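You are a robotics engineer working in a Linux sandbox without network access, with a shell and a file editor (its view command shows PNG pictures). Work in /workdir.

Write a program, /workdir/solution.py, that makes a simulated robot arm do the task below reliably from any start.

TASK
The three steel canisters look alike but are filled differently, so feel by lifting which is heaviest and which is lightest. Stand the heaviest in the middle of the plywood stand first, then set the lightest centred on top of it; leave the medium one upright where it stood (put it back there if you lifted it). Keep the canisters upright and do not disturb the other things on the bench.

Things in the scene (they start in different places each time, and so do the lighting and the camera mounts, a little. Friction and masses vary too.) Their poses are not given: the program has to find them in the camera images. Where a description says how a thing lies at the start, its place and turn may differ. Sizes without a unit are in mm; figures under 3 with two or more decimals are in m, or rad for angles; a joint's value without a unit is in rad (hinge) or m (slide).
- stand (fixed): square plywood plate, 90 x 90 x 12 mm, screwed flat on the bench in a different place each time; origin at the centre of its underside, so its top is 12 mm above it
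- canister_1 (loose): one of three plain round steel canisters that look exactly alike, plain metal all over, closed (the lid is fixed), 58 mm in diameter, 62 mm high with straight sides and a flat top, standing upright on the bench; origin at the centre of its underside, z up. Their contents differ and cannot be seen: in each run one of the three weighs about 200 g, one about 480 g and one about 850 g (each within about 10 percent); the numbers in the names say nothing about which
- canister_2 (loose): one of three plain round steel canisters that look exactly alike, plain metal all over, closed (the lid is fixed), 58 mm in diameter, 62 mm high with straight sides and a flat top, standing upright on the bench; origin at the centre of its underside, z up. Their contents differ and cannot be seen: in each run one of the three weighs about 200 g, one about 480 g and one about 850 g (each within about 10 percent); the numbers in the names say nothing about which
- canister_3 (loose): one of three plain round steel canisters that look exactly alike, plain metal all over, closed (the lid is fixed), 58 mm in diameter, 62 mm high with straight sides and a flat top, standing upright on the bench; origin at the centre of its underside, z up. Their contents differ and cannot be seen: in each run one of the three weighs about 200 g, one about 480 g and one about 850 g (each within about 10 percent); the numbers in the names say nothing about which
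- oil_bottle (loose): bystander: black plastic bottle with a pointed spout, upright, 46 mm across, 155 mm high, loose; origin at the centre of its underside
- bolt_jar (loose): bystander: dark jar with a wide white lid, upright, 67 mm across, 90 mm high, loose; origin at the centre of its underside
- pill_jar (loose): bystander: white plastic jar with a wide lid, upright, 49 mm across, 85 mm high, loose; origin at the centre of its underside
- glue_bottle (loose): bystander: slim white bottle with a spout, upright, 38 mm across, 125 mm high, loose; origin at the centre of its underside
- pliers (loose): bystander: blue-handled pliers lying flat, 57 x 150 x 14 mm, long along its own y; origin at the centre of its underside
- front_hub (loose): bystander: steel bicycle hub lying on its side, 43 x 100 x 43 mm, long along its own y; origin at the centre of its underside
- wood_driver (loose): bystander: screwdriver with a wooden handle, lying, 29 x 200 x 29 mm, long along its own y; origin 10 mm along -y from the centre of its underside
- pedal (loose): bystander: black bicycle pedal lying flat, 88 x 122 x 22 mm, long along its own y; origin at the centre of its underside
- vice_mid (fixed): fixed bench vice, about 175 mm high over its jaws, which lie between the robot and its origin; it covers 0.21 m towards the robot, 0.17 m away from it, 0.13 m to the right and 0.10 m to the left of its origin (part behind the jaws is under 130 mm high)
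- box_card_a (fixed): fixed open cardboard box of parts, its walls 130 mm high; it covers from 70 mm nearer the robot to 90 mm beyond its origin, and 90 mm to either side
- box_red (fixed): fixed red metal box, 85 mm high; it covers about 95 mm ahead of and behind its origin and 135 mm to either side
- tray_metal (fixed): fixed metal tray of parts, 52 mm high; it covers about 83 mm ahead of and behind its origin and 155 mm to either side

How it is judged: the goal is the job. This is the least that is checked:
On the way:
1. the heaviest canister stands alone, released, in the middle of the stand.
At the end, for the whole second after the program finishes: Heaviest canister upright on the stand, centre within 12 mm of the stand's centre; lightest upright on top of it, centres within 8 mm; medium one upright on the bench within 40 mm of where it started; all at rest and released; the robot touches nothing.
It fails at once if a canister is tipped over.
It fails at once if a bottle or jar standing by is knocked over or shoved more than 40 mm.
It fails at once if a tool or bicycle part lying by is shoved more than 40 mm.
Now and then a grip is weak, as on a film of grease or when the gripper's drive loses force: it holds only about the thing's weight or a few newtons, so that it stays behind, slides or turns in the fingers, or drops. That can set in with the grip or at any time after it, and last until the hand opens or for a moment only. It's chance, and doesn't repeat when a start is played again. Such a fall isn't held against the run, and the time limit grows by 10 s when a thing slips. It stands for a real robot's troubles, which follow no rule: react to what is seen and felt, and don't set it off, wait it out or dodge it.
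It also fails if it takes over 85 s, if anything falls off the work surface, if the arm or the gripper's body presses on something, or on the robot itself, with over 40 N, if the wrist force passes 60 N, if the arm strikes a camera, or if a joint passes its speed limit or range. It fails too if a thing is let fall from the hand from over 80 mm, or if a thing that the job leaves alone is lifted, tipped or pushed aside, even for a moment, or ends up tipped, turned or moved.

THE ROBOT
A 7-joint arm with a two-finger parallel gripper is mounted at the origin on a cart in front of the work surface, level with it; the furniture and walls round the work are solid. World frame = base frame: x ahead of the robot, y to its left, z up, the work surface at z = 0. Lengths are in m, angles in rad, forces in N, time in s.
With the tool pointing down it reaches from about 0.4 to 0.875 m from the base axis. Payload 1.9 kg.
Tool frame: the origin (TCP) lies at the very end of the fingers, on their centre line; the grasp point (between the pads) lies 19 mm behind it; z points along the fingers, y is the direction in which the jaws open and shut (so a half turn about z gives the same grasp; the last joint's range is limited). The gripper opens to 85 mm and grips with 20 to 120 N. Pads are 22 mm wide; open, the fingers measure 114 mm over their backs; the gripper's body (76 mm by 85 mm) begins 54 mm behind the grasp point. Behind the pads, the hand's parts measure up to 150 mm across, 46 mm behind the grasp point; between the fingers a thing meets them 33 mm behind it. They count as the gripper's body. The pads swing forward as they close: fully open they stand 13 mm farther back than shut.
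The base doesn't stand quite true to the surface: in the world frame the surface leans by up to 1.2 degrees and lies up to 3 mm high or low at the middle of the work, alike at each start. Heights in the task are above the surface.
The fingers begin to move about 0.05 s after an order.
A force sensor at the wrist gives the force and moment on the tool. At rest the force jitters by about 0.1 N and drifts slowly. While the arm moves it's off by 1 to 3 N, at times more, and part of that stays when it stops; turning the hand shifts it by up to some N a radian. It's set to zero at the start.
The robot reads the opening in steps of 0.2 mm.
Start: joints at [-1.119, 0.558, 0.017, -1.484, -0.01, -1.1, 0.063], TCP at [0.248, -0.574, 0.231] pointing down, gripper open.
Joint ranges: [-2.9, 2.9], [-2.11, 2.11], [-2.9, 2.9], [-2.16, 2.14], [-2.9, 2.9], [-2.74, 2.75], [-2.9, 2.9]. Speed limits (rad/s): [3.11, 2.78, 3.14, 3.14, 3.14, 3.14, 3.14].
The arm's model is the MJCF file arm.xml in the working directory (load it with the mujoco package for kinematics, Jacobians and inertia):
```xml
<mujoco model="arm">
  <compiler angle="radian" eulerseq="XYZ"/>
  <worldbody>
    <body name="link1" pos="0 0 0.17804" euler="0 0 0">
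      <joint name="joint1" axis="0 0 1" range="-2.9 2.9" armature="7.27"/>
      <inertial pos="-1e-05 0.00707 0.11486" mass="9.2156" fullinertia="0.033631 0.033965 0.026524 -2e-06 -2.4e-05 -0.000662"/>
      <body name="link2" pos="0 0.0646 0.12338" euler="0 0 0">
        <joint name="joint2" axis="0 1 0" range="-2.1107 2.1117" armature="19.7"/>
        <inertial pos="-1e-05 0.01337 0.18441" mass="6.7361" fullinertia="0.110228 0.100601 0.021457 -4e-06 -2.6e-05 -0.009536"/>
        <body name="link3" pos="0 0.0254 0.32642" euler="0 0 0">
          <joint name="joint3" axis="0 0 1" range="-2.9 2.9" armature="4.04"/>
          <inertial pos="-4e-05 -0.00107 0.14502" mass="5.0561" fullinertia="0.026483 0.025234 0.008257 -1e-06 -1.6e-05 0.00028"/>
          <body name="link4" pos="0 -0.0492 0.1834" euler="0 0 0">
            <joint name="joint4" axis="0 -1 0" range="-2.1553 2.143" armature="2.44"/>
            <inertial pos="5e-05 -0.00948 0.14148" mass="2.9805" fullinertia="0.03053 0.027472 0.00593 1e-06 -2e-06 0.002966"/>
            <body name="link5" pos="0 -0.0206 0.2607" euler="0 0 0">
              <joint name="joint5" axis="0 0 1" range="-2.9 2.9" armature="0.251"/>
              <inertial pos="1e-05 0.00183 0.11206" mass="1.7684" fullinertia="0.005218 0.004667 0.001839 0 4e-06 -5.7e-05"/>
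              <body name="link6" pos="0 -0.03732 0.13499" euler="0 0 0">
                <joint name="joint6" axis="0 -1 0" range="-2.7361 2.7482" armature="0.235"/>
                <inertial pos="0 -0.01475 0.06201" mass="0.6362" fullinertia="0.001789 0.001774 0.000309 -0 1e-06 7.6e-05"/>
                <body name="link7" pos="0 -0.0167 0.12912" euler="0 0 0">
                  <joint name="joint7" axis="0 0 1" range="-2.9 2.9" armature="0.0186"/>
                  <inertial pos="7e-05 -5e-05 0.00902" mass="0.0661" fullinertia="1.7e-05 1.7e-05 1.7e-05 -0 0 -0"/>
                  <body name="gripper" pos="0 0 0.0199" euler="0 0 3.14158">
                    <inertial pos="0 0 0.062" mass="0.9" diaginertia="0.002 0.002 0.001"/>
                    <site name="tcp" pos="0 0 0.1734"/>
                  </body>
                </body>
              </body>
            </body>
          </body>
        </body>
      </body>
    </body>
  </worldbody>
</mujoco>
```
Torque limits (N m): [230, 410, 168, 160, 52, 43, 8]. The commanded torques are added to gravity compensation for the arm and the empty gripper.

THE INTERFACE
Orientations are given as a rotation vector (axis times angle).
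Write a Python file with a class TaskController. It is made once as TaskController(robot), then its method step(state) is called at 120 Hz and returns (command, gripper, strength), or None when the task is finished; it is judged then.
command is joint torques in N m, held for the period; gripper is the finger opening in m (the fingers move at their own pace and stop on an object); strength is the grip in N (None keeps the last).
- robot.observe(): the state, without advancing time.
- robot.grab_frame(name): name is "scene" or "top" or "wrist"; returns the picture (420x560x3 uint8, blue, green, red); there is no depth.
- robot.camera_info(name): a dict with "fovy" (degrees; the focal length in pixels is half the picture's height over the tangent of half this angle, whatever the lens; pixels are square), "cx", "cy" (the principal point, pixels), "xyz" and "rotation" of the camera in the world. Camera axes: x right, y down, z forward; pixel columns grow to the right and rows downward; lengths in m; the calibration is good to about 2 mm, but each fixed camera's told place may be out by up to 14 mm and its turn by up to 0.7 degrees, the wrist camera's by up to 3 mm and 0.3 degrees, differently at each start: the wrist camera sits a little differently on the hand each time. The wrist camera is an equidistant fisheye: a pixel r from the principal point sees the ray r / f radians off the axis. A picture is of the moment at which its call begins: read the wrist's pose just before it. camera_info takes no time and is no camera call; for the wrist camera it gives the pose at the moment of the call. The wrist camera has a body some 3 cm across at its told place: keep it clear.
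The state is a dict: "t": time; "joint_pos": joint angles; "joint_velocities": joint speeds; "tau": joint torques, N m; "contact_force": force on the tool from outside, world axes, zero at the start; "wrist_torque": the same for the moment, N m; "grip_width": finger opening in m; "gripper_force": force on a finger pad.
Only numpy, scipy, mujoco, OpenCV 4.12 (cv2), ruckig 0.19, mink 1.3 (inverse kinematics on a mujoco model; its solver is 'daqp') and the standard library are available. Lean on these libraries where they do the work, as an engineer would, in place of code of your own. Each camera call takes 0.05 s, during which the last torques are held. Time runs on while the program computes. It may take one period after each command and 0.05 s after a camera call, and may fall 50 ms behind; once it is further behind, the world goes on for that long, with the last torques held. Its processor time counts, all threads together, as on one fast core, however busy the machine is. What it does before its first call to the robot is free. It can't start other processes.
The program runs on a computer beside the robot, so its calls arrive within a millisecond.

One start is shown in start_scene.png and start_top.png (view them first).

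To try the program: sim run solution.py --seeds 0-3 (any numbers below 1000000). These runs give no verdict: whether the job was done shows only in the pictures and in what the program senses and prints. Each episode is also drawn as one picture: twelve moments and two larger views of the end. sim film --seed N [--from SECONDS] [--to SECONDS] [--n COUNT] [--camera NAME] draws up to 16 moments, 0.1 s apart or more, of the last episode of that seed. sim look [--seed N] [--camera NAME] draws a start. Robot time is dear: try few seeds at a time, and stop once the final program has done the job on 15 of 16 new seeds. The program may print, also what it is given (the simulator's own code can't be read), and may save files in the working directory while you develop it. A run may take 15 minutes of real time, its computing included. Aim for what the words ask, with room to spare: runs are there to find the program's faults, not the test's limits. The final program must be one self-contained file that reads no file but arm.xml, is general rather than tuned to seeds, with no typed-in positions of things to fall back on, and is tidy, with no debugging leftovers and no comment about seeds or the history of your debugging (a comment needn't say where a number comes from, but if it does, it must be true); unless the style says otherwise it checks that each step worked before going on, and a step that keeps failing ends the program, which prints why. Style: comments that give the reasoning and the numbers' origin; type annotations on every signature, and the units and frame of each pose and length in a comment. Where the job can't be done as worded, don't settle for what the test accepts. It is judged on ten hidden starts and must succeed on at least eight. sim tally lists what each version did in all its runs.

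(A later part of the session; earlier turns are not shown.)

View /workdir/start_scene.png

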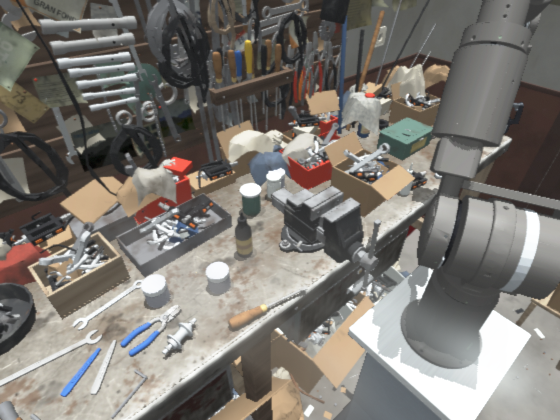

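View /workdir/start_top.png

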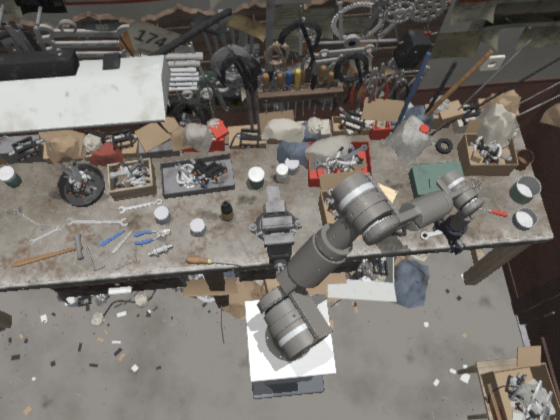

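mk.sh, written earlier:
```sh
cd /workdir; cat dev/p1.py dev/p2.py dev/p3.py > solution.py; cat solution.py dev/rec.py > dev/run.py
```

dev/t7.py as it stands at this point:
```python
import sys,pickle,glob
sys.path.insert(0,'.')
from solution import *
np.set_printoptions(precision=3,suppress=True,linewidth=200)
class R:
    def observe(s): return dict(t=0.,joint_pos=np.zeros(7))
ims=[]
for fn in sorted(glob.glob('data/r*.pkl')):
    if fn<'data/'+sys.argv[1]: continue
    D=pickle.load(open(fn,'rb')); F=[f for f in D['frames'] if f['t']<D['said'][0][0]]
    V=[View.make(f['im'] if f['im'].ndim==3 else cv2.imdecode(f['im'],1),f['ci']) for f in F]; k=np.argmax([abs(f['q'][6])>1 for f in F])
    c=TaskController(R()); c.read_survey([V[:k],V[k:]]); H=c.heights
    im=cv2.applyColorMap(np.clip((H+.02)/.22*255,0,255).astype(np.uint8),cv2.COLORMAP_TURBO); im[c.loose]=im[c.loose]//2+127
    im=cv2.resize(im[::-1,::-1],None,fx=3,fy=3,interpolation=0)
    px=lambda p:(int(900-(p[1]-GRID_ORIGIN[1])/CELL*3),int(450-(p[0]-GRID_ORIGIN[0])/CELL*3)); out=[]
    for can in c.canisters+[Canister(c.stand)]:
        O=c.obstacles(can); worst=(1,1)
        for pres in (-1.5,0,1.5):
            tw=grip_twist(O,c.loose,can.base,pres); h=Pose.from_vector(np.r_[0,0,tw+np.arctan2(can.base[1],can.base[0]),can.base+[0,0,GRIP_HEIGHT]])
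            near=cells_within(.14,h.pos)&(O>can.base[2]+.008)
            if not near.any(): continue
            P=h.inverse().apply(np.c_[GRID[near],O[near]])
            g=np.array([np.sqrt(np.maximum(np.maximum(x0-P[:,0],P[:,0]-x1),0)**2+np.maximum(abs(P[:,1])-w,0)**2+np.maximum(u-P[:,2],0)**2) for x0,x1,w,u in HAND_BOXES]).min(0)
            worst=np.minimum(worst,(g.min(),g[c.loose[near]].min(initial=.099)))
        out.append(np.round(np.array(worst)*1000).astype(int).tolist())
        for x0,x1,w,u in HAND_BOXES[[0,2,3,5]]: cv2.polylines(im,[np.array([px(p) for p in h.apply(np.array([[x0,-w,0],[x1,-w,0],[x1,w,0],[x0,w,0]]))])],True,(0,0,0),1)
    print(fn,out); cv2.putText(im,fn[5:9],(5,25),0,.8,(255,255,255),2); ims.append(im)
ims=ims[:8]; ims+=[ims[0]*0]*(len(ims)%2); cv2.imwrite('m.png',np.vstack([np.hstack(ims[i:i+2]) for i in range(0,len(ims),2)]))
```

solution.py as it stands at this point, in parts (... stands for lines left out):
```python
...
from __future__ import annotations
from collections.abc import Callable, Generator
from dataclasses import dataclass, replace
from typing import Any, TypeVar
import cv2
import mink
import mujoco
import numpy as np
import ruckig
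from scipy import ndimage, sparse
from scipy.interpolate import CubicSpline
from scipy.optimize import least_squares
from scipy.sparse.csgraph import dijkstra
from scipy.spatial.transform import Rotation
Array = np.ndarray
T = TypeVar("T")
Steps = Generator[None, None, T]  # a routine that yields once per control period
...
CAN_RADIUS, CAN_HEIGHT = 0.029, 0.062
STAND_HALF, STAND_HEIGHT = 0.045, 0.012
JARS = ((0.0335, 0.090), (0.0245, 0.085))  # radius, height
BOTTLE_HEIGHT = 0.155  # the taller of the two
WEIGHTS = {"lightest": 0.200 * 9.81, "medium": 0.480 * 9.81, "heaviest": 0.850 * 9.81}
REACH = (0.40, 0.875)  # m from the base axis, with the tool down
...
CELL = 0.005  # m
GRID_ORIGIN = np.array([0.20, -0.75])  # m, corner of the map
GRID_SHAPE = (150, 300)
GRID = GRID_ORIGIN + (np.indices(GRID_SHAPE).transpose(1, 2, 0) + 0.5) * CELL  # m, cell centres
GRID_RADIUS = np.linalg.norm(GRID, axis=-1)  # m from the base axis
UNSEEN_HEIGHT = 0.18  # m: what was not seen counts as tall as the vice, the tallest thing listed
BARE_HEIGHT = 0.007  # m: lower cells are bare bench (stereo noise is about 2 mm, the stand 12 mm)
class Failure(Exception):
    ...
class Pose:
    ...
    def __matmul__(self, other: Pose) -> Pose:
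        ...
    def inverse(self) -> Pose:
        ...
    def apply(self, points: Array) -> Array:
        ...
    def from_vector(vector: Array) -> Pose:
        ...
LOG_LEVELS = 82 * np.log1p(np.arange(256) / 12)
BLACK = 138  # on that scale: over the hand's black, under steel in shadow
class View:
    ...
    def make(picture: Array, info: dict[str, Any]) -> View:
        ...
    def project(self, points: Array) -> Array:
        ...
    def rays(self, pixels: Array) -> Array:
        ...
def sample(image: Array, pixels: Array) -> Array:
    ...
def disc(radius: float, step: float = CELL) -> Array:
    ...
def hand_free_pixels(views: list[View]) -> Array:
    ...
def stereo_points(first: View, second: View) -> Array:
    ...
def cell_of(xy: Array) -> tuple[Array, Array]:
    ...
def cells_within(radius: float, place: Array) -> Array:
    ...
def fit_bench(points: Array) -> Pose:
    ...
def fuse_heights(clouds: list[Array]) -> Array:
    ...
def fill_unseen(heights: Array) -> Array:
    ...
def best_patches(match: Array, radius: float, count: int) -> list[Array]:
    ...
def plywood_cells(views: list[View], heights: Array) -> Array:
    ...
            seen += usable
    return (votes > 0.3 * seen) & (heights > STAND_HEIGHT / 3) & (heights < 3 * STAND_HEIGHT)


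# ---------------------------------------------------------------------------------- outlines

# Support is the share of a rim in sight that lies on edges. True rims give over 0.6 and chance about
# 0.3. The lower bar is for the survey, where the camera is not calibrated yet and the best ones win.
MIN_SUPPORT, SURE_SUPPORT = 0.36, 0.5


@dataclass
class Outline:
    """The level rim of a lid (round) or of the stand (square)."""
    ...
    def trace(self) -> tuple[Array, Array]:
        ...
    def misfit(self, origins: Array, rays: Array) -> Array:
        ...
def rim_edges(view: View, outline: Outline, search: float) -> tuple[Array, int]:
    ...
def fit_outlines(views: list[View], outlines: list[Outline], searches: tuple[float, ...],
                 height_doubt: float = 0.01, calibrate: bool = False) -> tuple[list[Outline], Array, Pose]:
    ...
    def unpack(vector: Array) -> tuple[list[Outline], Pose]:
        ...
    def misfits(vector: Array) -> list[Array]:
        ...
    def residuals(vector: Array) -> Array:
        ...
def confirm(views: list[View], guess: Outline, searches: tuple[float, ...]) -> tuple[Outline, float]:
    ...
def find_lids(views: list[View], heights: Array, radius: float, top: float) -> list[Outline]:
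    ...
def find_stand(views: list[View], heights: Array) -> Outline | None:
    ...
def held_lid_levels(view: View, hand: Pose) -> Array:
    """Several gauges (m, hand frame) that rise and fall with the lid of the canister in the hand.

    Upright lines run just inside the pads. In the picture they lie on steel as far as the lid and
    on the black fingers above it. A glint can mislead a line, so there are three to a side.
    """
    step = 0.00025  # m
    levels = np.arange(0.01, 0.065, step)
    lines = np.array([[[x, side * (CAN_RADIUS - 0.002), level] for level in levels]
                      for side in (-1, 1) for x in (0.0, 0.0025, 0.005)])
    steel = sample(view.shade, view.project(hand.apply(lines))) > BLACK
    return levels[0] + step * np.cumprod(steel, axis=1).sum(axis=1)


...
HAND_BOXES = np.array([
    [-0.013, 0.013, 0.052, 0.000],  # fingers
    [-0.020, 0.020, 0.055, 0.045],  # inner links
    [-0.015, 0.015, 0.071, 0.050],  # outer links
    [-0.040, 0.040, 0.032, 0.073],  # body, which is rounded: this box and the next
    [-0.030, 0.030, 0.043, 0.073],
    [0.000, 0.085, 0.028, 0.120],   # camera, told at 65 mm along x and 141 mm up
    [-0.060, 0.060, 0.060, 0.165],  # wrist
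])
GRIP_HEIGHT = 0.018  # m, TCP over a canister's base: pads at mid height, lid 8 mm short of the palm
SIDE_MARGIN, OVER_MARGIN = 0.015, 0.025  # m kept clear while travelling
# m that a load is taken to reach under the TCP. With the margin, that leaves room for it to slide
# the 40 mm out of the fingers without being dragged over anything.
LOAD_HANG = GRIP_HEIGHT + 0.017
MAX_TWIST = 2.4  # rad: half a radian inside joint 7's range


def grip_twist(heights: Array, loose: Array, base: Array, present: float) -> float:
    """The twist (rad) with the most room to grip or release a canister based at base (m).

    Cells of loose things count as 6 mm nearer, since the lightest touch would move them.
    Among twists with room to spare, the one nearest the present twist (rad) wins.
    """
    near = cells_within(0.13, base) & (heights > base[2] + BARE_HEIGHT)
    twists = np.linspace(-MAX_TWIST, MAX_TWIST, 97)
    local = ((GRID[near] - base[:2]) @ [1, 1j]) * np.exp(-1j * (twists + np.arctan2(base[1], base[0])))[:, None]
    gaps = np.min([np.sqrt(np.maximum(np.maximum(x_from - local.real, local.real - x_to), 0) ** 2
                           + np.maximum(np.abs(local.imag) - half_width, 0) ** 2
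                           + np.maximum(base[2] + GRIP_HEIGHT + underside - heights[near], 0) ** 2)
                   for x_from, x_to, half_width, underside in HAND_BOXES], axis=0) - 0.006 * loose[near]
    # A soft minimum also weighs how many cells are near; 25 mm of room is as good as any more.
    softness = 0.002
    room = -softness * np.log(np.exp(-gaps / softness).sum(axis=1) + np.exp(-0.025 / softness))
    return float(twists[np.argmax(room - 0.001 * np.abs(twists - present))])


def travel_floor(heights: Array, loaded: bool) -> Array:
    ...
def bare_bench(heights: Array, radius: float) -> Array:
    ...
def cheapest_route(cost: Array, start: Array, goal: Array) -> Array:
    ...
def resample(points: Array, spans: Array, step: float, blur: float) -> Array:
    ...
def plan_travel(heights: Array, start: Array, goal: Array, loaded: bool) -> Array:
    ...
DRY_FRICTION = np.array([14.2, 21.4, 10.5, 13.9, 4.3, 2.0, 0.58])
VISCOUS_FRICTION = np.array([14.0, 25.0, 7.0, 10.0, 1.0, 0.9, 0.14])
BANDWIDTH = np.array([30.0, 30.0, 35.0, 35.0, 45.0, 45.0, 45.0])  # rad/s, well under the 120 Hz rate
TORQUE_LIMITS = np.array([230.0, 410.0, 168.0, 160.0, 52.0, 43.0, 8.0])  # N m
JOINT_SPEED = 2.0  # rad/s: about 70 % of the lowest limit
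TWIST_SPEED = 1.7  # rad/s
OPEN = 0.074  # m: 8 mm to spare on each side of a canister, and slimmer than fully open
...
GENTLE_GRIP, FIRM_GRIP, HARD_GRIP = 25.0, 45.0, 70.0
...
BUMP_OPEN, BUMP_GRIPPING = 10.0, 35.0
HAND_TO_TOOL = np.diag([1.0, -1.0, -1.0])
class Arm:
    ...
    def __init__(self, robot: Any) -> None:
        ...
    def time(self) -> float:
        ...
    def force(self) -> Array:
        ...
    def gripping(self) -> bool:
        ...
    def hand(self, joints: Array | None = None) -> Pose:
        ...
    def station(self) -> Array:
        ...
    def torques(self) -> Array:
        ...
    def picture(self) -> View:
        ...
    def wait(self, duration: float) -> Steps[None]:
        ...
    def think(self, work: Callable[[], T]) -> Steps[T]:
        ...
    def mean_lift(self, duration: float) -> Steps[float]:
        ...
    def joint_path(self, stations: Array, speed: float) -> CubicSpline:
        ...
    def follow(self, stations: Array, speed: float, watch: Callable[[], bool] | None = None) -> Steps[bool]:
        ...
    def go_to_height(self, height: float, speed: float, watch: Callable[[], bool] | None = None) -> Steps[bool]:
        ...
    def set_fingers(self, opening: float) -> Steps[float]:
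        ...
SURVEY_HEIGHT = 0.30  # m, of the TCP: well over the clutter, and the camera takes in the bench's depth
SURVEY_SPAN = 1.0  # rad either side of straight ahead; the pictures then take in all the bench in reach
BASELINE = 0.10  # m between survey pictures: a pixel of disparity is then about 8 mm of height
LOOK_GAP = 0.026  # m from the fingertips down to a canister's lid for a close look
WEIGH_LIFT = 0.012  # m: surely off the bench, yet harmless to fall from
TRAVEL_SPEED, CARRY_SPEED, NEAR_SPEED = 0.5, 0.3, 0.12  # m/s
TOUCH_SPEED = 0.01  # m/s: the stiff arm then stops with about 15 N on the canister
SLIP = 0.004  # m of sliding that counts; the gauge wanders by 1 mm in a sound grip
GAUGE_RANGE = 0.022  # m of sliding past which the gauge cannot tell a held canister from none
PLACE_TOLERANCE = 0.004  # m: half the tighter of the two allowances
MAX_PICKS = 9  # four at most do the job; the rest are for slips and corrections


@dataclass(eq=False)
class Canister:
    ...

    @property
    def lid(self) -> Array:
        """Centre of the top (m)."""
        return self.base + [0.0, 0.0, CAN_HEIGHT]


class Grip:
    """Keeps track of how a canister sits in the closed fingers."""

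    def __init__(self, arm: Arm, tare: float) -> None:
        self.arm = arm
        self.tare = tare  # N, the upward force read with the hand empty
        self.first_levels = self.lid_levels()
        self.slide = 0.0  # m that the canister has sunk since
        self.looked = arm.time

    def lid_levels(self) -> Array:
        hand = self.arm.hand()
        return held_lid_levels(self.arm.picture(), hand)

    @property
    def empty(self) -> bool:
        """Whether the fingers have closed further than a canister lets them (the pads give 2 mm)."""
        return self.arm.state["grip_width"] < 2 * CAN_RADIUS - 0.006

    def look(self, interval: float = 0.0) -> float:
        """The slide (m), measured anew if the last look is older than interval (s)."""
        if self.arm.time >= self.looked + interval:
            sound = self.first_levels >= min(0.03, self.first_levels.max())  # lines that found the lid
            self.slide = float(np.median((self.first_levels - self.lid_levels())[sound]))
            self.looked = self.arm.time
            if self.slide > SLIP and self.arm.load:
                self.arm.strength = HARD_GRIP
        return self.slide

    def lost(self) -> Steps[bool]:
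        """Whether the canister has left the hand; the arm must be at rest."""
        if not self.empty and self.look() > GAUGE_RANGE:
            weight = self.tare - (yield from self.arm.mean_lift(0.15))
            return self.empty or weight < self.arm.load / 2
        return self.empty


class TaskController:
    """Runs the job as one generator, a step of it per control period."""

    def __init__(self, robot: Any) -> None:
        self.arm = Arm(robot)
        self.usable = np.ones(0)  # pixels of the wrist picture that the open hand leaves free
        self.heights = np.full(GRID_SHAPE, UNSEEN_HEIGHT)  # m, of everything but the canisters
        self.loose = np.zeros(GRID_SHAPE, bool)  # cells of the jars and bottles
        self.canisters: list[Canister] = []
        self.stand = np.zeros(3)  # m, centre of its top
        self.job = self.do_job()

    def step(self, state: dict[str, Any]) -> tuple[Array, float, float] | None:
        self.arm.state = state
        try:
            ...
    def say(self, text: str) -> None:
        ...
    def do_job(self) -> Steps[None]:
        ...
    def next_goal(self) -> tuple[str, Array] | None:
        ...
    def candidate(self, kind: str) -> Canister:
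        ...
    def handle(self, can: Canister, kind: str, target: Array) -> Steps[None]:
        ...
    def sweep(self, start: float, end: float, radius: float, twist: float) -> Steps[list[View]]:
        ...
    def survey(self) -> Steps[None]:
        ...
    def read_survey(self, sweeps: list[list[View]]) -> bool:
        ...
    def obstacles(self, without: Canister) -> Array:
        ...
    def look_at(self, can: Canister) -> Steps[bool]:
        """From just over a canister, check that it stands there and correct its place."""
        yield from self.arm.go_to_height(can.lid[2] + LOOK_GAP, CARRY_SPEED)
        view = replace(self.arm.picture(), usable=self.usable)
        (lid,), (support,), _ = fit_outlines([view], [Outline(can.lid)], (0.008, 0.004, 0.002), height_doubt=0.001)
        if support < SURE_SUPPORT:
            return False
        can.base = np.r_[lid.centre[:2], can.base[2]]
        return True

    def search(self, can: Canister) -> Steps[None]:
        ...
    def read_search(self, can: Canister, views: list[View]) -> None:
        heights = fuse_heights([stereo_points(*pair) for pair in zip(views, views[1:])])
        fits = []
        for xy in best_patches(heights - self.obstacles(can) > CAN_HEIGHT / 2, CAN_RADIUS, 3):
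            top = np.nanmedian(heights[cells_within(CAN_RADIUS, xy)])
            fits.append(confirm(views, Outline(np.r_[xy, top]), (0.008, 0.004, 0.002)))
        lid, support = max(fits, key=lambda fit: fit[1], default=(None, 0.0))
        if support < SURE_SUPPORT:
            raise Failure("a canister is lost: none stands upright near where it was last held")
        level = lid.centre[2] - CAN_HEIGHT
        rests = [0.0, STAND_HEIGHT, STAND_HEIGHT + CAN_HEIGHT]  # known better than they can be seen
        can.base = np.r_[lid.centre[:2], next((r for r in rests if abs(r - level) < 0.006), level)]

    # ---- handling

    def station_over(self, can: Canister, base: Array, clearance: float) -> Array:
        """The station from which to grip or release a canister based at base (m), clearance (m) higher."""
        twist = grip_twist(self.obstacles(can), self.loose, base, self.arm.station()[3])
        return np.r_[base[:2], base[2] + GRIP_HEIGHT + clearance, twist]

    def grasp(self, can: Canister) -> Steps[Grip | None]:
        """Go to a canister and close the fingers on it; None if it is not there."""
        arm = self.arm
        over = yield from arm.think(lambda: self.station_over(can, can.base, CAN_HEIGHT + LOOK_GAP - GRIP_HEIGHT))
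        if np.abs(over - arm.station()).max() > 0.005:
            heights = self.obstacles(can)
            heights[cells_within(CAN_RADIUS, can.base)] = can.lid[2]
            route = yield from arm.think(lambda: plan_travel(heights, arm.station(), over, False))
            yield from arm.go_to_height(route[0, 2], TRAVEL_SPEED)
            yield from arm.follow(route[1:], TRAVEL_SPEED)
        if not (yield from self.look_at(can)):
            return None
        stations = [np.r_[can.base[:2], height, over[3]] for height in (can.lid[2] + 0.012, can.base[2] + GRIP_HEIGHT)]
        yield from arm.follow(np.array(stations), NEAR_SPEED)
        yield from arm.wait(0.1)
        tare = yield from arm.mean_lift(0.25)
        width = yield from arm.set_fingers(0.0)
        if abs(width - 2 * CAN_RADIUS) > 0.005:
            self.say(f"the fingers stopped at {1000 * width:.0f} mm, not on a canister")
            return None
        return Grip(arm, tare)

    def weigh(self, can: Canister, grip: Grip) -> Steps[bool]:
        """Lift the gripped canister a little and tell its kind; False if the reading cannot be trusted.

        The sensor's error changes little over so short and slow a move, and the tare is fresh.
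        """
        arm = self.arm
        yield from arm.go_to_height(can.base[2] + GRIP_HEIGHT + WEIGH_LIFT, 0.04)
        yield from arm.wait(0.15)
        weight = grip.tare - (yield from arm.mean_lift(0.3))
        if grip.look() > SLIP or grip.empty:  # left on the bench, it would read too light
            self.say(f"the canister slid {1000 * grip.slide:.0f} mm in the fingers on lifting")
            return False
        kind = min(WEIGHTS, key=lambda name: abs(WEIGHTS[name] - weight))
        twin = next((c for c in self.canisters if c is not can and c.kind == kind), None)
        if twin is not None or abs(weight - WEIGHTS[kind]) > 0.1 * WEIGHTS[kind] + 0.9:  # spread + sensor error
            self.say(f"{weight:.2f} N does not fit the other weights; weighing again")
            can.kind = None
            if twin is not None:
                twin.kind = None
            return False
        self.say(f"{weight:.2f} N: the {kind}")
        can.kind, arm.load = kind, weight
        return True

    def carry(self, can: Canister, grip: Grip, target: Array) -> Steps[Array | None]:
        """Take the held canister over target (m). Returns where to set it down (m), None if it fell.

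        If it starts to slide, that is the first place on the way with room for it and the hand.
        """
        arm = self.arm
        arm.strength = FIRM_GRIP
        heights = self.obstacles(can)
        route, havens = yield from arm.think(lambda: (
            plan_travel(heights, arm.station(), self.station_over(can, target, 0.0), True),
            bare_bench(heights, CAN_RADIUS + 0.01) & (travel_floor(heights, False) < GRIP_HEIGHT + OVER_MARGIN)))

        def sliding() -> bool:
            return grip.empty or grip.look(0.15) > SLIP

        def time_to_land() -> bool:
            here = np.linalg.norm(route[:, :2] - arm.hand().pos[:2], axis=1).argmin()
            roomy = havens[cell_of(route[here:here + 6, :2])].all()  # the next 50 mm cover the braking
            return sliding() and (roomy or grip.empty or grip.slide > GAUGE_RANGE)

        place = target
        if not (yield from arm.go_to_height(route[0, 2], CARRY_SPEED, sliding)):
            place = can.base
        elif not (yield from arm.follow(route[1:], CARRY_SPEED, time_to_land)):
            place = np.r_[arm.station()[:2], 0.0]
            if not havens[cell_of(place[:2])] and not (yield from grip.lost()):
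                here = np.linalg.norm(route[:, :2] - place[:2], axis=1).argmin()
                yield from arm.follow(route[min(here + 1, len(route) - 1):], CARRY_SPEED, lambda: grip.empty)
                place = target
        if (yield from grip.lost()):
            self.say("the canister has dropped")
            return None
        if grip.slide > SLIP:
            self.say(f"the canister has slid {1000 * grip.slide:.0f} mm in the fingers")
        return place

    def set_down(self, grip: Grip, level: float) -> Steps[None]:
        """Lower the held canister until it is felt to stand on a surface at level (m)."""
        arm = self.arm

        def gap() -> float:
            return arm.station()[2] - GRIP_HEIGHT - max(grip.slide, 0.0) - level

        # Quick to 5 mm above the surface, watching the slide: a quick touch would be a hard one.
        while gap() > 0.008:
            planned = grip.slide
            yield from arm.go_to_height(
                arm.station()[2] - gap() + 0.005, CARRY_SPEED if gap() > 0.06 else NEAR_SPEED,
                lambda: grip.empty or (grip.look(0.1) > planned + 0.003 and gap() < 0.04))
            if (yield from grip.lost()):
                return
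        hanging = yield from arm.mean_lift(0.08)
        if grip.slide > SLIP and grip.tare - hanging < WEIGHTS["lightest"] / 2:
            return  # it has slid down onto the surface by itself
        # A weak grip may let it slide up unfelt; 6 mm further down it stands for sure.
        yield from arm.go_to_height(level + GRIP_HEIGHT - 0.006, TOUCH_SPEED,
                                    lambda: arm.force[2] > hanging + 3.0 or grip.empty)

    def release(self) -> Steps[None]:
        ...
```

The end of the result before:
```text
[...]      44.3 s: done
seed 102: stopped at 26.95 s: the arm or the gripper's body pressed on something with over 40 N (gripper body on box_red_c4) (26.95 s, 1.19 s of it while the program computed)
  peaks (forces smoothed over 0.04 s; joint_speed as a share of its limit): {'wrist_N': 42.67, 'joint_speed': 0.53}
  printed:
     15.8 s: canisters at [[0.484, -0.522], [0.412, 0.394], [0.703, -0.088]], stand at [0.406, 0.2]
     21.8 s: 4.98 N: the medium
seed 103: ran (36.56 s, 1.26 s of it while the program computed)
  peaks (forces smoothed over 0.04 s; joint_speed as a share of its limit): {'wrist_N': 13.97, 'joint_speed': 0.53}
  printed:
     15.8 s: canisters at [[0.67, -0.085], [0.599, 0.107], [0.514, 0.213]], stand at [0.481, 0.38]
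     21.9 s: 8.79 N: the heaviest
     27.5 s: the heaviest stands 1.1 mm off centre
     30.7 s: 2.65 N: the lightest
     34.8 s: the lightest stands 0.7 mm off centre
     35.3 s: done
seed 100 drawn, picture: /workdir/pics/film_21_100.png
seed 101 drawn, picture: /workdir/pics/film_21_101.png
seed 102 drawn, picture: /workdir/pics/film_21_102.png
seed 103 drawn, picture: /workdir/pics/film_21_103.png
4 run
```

```bash
cd /workdir; cat > dev/ends.py <<'EOF'
import sys,cv2,numpy as np
ims=[]
for f in sys.argv[1:]:
    im=cv2.imread(f); e=im[675:].copy(); s=im[:225,:300]; e=np.hstack([cv2.resize(s,(600,450)),e]); cv2.putText(e,f[5:-4],(5,60),0,.9,(0,255,255),2); ims.append(e)
cv2.imwrite('m2.png',np.vstack(ims))
EOF
python3 dev/ends.py pics/film_21_10[0-3].png
# survey-only recording of the failed start
cat dev/run.py > dev/sv.py; cat >> dev/sv.py <<'EOF'
def _job(self):
    yield from self.survey()
_TC.do_job=_job
EOF
sim run dev/sv.py --seeds 102; OMP_NUM_THREADS=1 python3 dev/t7.py r013; python3 -c "
import cv2; m=cv2.imread('m.png')[:300,300:750]; cv2.imwrite('m.png',cv2.resize(m,None,fx=3,fy=3,interpolation=0))"
```

View /workdir/m2.png

View /workdir/m.png

```text
seed 102: ran (18.47 s, 1.4 s of it while the program computed)
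  peaks (forces smoothed over 0.04 s; joint_speed as a share of its limit): {'wrist_N': 2.4, 'joint_speed': 0.53}
  printed:
     15.8 s: canisters at [[0.484, -0.522], [0.412, 0.394], [0.703, -0.088]], stand at [0.406, 0.2]
    data/r013_33685.pkl
seed 102 drawn, picture: /workdir/pics/film_22_102.png
1 run
  0.0 s: canisters at [[0.484, -0.522], [0.412, 0.394], [0.703, -0.088]], stand at [0.406, 0.2]
data/r013_33685.pkl [[17, 99], [29, 47], [0, 15], [29, 34]]
```

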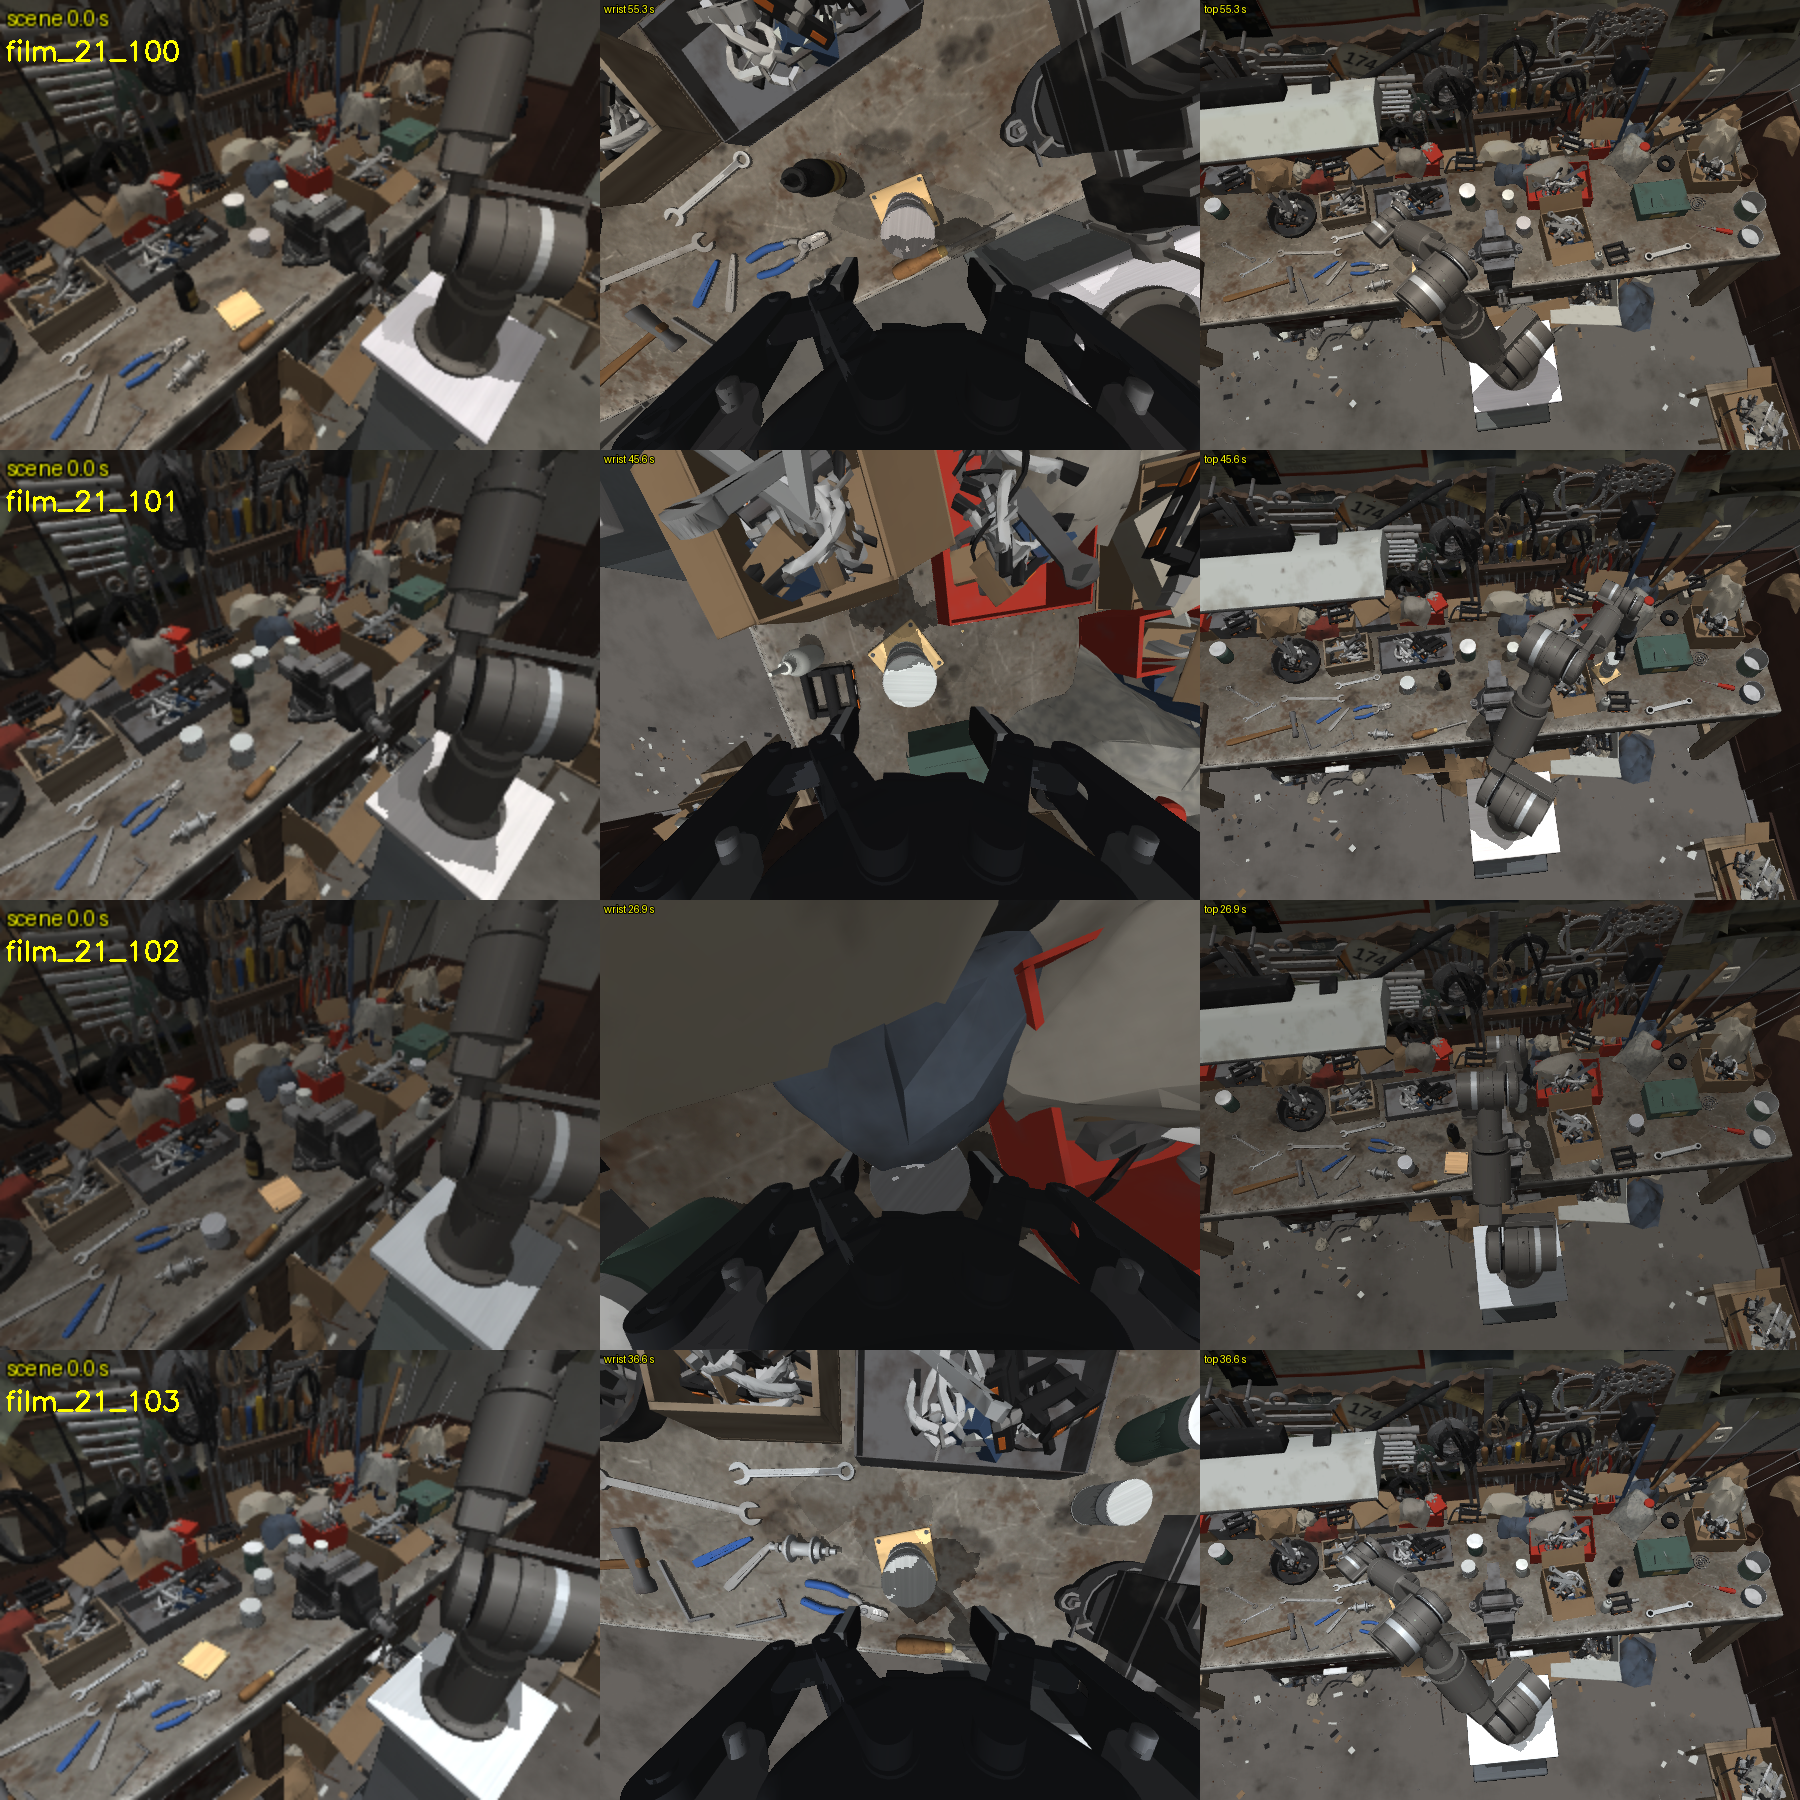

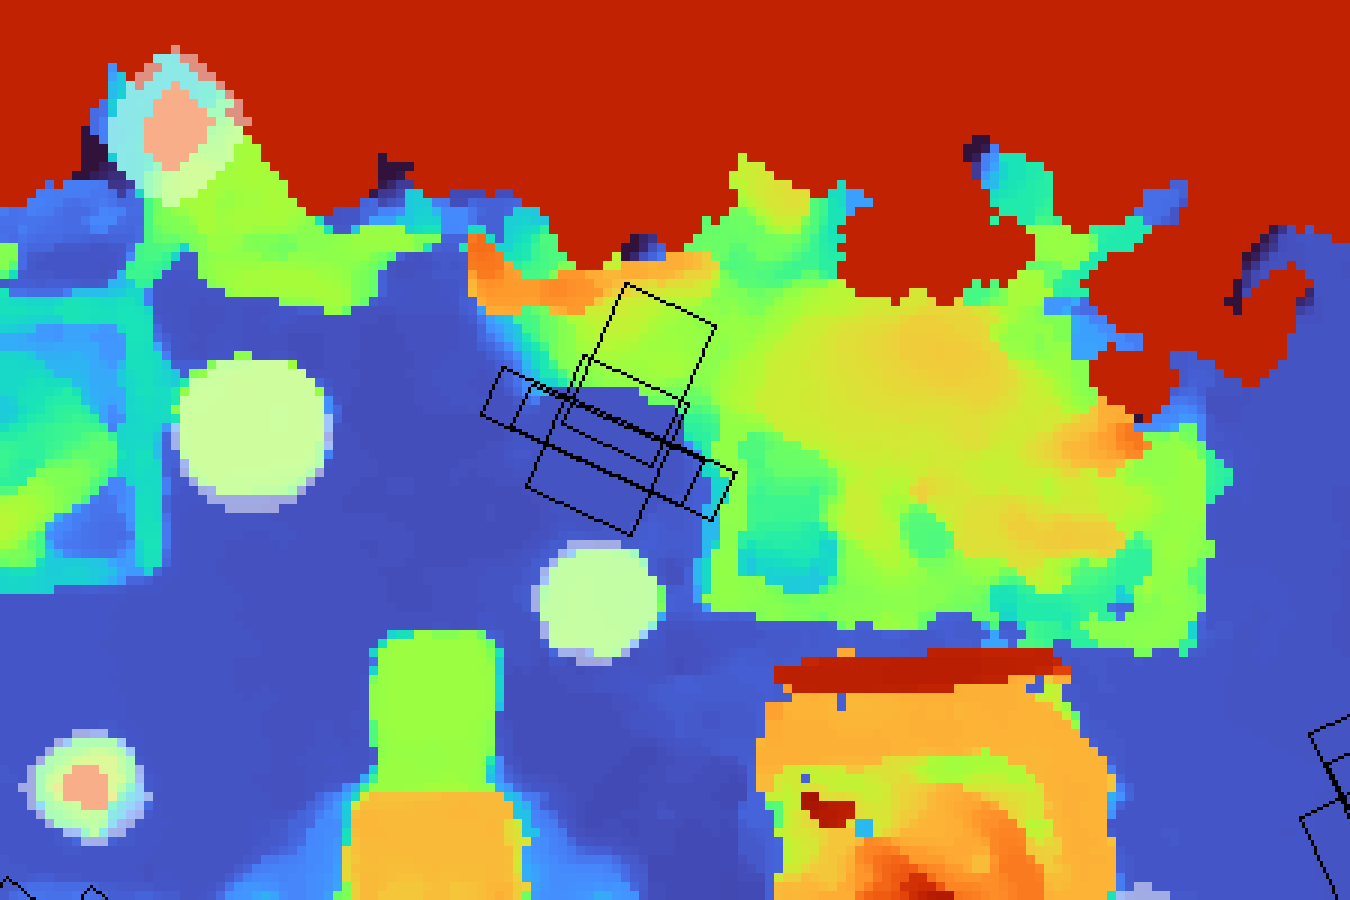

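```bash
cd /workdir; python3 - <<'EOF'
def sub(f,a,b):
    s=open(f).read(); assert a in s,(f,a); open(f,'w').write(s.replace(a,b))
p1,p2,p3='dev/p1.py','dev/p2.py','dev/p3.py'
sub(p1,'''    """Several gauges (m, hand frame) that rise and fall with the lid of the canister in the hand.
''','''    """Gauges (2 sides, 3; m, hand frame) that rise and fall with the lid of the canister in the hand.
''')
sub(p1,"return levels[0] + step * np.cumprod(steel, axis=1).sum(axis=1)","return levels[0] + step * np.cumprod(steel, axis=1).sum(axis=1).reshape(2, 3)")
sub(p2,'''GRIP_HEIGHT = 0.018  # m, TCP over a canister's base: pads at mid height, lid 8 mm short of the palm
''','''# m, TCP over a canister's base, best first. The first has the pads at mid height and the lid 8 mm short
# of the palm. The last has half the pads on the canister and the links over 85 mm high neighbours.
GRIP_HEIGHTS = (0.018, 0.030, 0.040)
ENOUGH_ROOM = 0.008  # m: the map's error, with a few mm to spare
''')
sub(p2,'''# m that a load is taken to reach under the TCP. With the margin, that leaves room for it to slide
# the 40 mm out of the fingers without being dragged over anything.
LOAD_HANG = GRIP_HEIGHT + 0.017
''','''# m that a load is taken to reach under the TCP. With the margin this exceeds a canister's height,
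# so one that slides is out of the fingers before it could be dragged over anything.
LOAD_HANG = GRIP_HEIGHTS[-1]
''')
sub(p2,'''def grip_twist(heights: Array, loose: Array, base: Array, present: float) -> float:
    """The twist (rad) with the most room to grip or release a canister based at base (m).

    Cells of loose things count as 6 mm nearer''','''def best_twist(heights: Array, loose: Array, base: Array, grip_height: float, present: float) -> tuple[float, float]:
    """The twist (rad) with the most room, and that room (m), for the TCP grip_height (m) over base (m).

    Cells of loose things count as 8 mm nearer''')
sub(p2,"0.006 * loose[near]","0.008 * loose[near]")
sub(p2,"base[2] + GRIP_HEIGHT + underside","base[2] + grip_height + underside")
sub(p2,"    return float(twists[np.argmax(room - 0.001 * np.abs(twists - present))])\n",'''    best = np.argmax(room - 0.001 * np.abs(twists - present))
    return float(twists[best]), float(room[best])


def choose_grip(heights: Array, loose: Array, base: Array, present: float) -> tuple[float, float]:
    """Height (m) and twist (rad) of the deepest grip with enough room on a canister based at base (m).

    Where none has enough, the highest is taken, at which only the slim fingers are among the neighbours.
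    """
    for grip_height in GRIP_HEIGHTS:
        twist, room = best_twist(heights, loose, base, grip_height, present)
        if room > ENOUGH_ROOM:
            break
    return grip_height, twist
''')
s=open(p3).read()
a=s.index("class Grip:"); b=s.index("class TaskController")
s=s[:a]+'''class Grip:
    """Keeps track of how a canister sits in the closed fingers."""

    def __init__(self, arm: Arm, height: float, tare: float) -> None:
        self.arm = arm
        self.height = height  # m, of the TCP over the canister's base on closing
        self.tare = tare  # N, the upward force read with the hand empty
        self.first_levels = self.lid_levels()
        self.slide = 0.0  # m that the canister has sunk since
        self.off_gauge = False  # it has sunk to the very fingertips, or is gone
        self.looked = arm.time

    def lid_levels(self) -> Array:
        hand = self.arm.hand()
        return held_lid_levels(self.arm.picture(), hand)

    @property
    def empty(self) -> bool:
        """Whether the fingers have closed further than a canister lets them (the pads give 2 mm)."""
        return self.arm.state["grip_width"] < 2 * CAN_RADIUS - 0.006

    def look(self, interval: float = 0.0) -> float:
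        """The slide (m), measured anew if the last look is older than interval (s)."""
        if self.arm.time < self.looked + interval:
            return self.slide
        levels = self.lid_levels()
        self.looked = self.arm.time
        live = np.minimum(levels, self.first_levels) > GAUGE_END
        # A true slide shows on both sides; something that hangs before one pad shows on that side only.
        slides = [np.median(sunk[lines]) for sunk, lines in zip(self.first_levels - levels, live) if lines.any()]
        self.off_gauge = not slides
        self.slide = float(min(slides, default=CAN_HEIGHT - self.height - GAUGE_END / 2))
        if self.slide > SLIP and self.arm.load:
            self.arm.strength = HARD_GRIP
        return self.slide

    def lost(self) -> Steps[bool]:
        """Whether the canister has left the hand; the arm must be at rest."""
        self.look()
        if self.off_gauge and not self.empty:
            weight = self.tare - (yield from self.arm.mean_lift(0.15))
            return self.empty or weight < self.arm.load / 2
        return self.empty


'''+s[b:]
s=s.replace("GAUGE_RANGE = 0.022  # m of sliding past which the gauge cannot tell a held canister from none","GAUGE_END = 0.014  # m over the TCP: below this the gauge's lines have no pad behind them")
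a=s.index("    def station_over"); b=s.index("    def grasp"); s=s[:a]+s[b:]
for x,y in [
('''        over = yield from arm.think(lambda: self.station_over(can, can.base, CAN_HEIGHT + LOOK_GAP - GRIP_HEIGHT))
        if np.abs(over - arm.station()).max() > 0.005:
            heights = self.obstacles(can)
''','''        heights = self.obstacles(can)
        height, twist = yield from arm.think(lambda: choose_grip(heights, self.loose, can.base, arm.station()[3]))
        over = np.r_[can.base[:2], can.lid[2] + LOOK_GAP, twist]
        if np.abs(over - arm.station()).max() > 0.005:
'''),
("[np.r_[can.base[:2], height, over[3]] for height in (can.lid[2] + 0.012, can.base[2] + GRIP_HEIGHT)]","[np.r_[can.base[:2], z, twist] for z in (can.lid[2] + 0.012, can.base[2] + height)]"),
("Grip(arm, tare)","Grip(arm, height, tare)"),
("can.base[2] + GRIP_HEIGHT + WEIGH_LIFT","can.base[2] + grip.height + WEIGH_LIFT"),
('''        route, havens = yield from arm.think(lambda: (
            plan_travel(heights, arm.station(), self.station_over(can, target, 0.0), True),
            bare_bench(heights, CAN_RADIUS + 0.01) & (travel_floor(heights, False) < GRIP_HEIGHT + OVER_MARGIN)))

''','''
        def plan() -> tuple[Array, Array]:
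            start = arm.station()
            twist, _ = best_twist(heights, self.loose, target, grip.height, start[3])
            hand_fits = travel_floor(heights, False) < grip.height + OVER_MARGIN
            return (plan_travel(heights, start, np.r_[target[:2], target[2] + grip.height, twist], True),
                    hand_fits & bare_bench(heights, CAN_RADIUS + 0.01))

'''),
("        place = target\n        if not (yield from arm.go","        route, havens = yield from arm.think(plan)\n        place = target\n        if not (yield from arm.go"),
("grip.empty or grip.slide > GAUGE_RANGE)","grip.empty or grip.off_gauge)"),
("arm.station()[2] - GRIP_HEIGHT - max","arm.station()[2] - grip.height - max"),
("level + GRIP_HEIGHT - 0.006","level + grip.height - 0.006"),
('''        if support < SURE_SUPPORT:
            return False
        can.base''','''        as_expected = np.linalg.norm((lid.centre - can.lid)[:2]) < 0.003  # then a partly hidden rim will do
        if support < (MIN_SUPPORT if as_expected else SURE_SUPPORT):
            return False
        can.base'''),
]:
    assert x in s,x; s=s.replace(x,y)
open(p3,'w').write(s)
sub(p1,"The lower bar is for the survey, where the camera is not calibrated yet and the best ones win.","The lower bar is for where there is other evidence too.")
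sub('dev/t7.py',"tw=grip_twist(O,c.loose,can.base,pres);","GRIP_HEIGHT,tw=choose_grip(O,c.loose,can.base,pres) if can.base[2]==0 else (.018,best_twist(O,c.loose,can.base,.018,pres)[0]);")
sub('dev/t7.py',"astype(int).tolist())","astype(int).tolist()+[GRIP_HEIGHT])")
EOF
sh dev/mk.sh; grep -n "GRIP_HEIGHT\b" solution.py; awk 'length>120' solution.py; OMP_NUM_THREADS=1 python3 dev/t7.py r005 | grep pkl;  OMP_NUM_THREADS=1 python3 dev/t7.py r013 >/dev/null; python3 -c "
import cv2; m=cv2.imread('m.png')[:300,300:750]; cv2.imwrite('m.png',cv2.resize(m,None,fx=2,fy=2,interpolation=0))"
```

View /workdir/m.png

```text
data/r005_10359.pkl [[7, 13, 0.04], [12, 99, 0.018], [13, 20, 0.018], [31, 99, 0.018]]
data/r006_14989.pkl [[32, 99, 0.018], [27, 99, 0.018], [34, 99, 0.018], [34, 99, 0.018]]
data/r007_15141.pkl [[12, 99, 0.03], [15, 25, 0.03], [34, 40, 0.018], [35, 43, 0.018]]
data/r008_15822.pkl [[16, 20, 0.018], [17, 24, 0.03], [32, 99, 0.018], [32, 56, 0.018]]
data/r009_19320.pkl [[31, 37, 0.018], [20, 99, 0.018], [14, 99, 0.018], [29, 36, 0.018]]
data/r010_19326.pkl [[32, 99, 0.018], [30, 99, 0.018], [31, 61, 0.018], [33, 99, 0.018]]
data/r011_19453.pkl [[18, 25, 0.03], [35, 41, 0.018], [35, 58, 0.018], [34, 54, 0.018]]
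data/r012_19469.pkl [[25, 99, 0.018], [36, 99, 0.018], [31, 31, 0.018], [15, 36, 0.018]]
data/r013_33685.pkl [[17, 99, 0.018], [29, 47, 0.018], [2, 30, 0.04], [29, 34, 0.018]]
```

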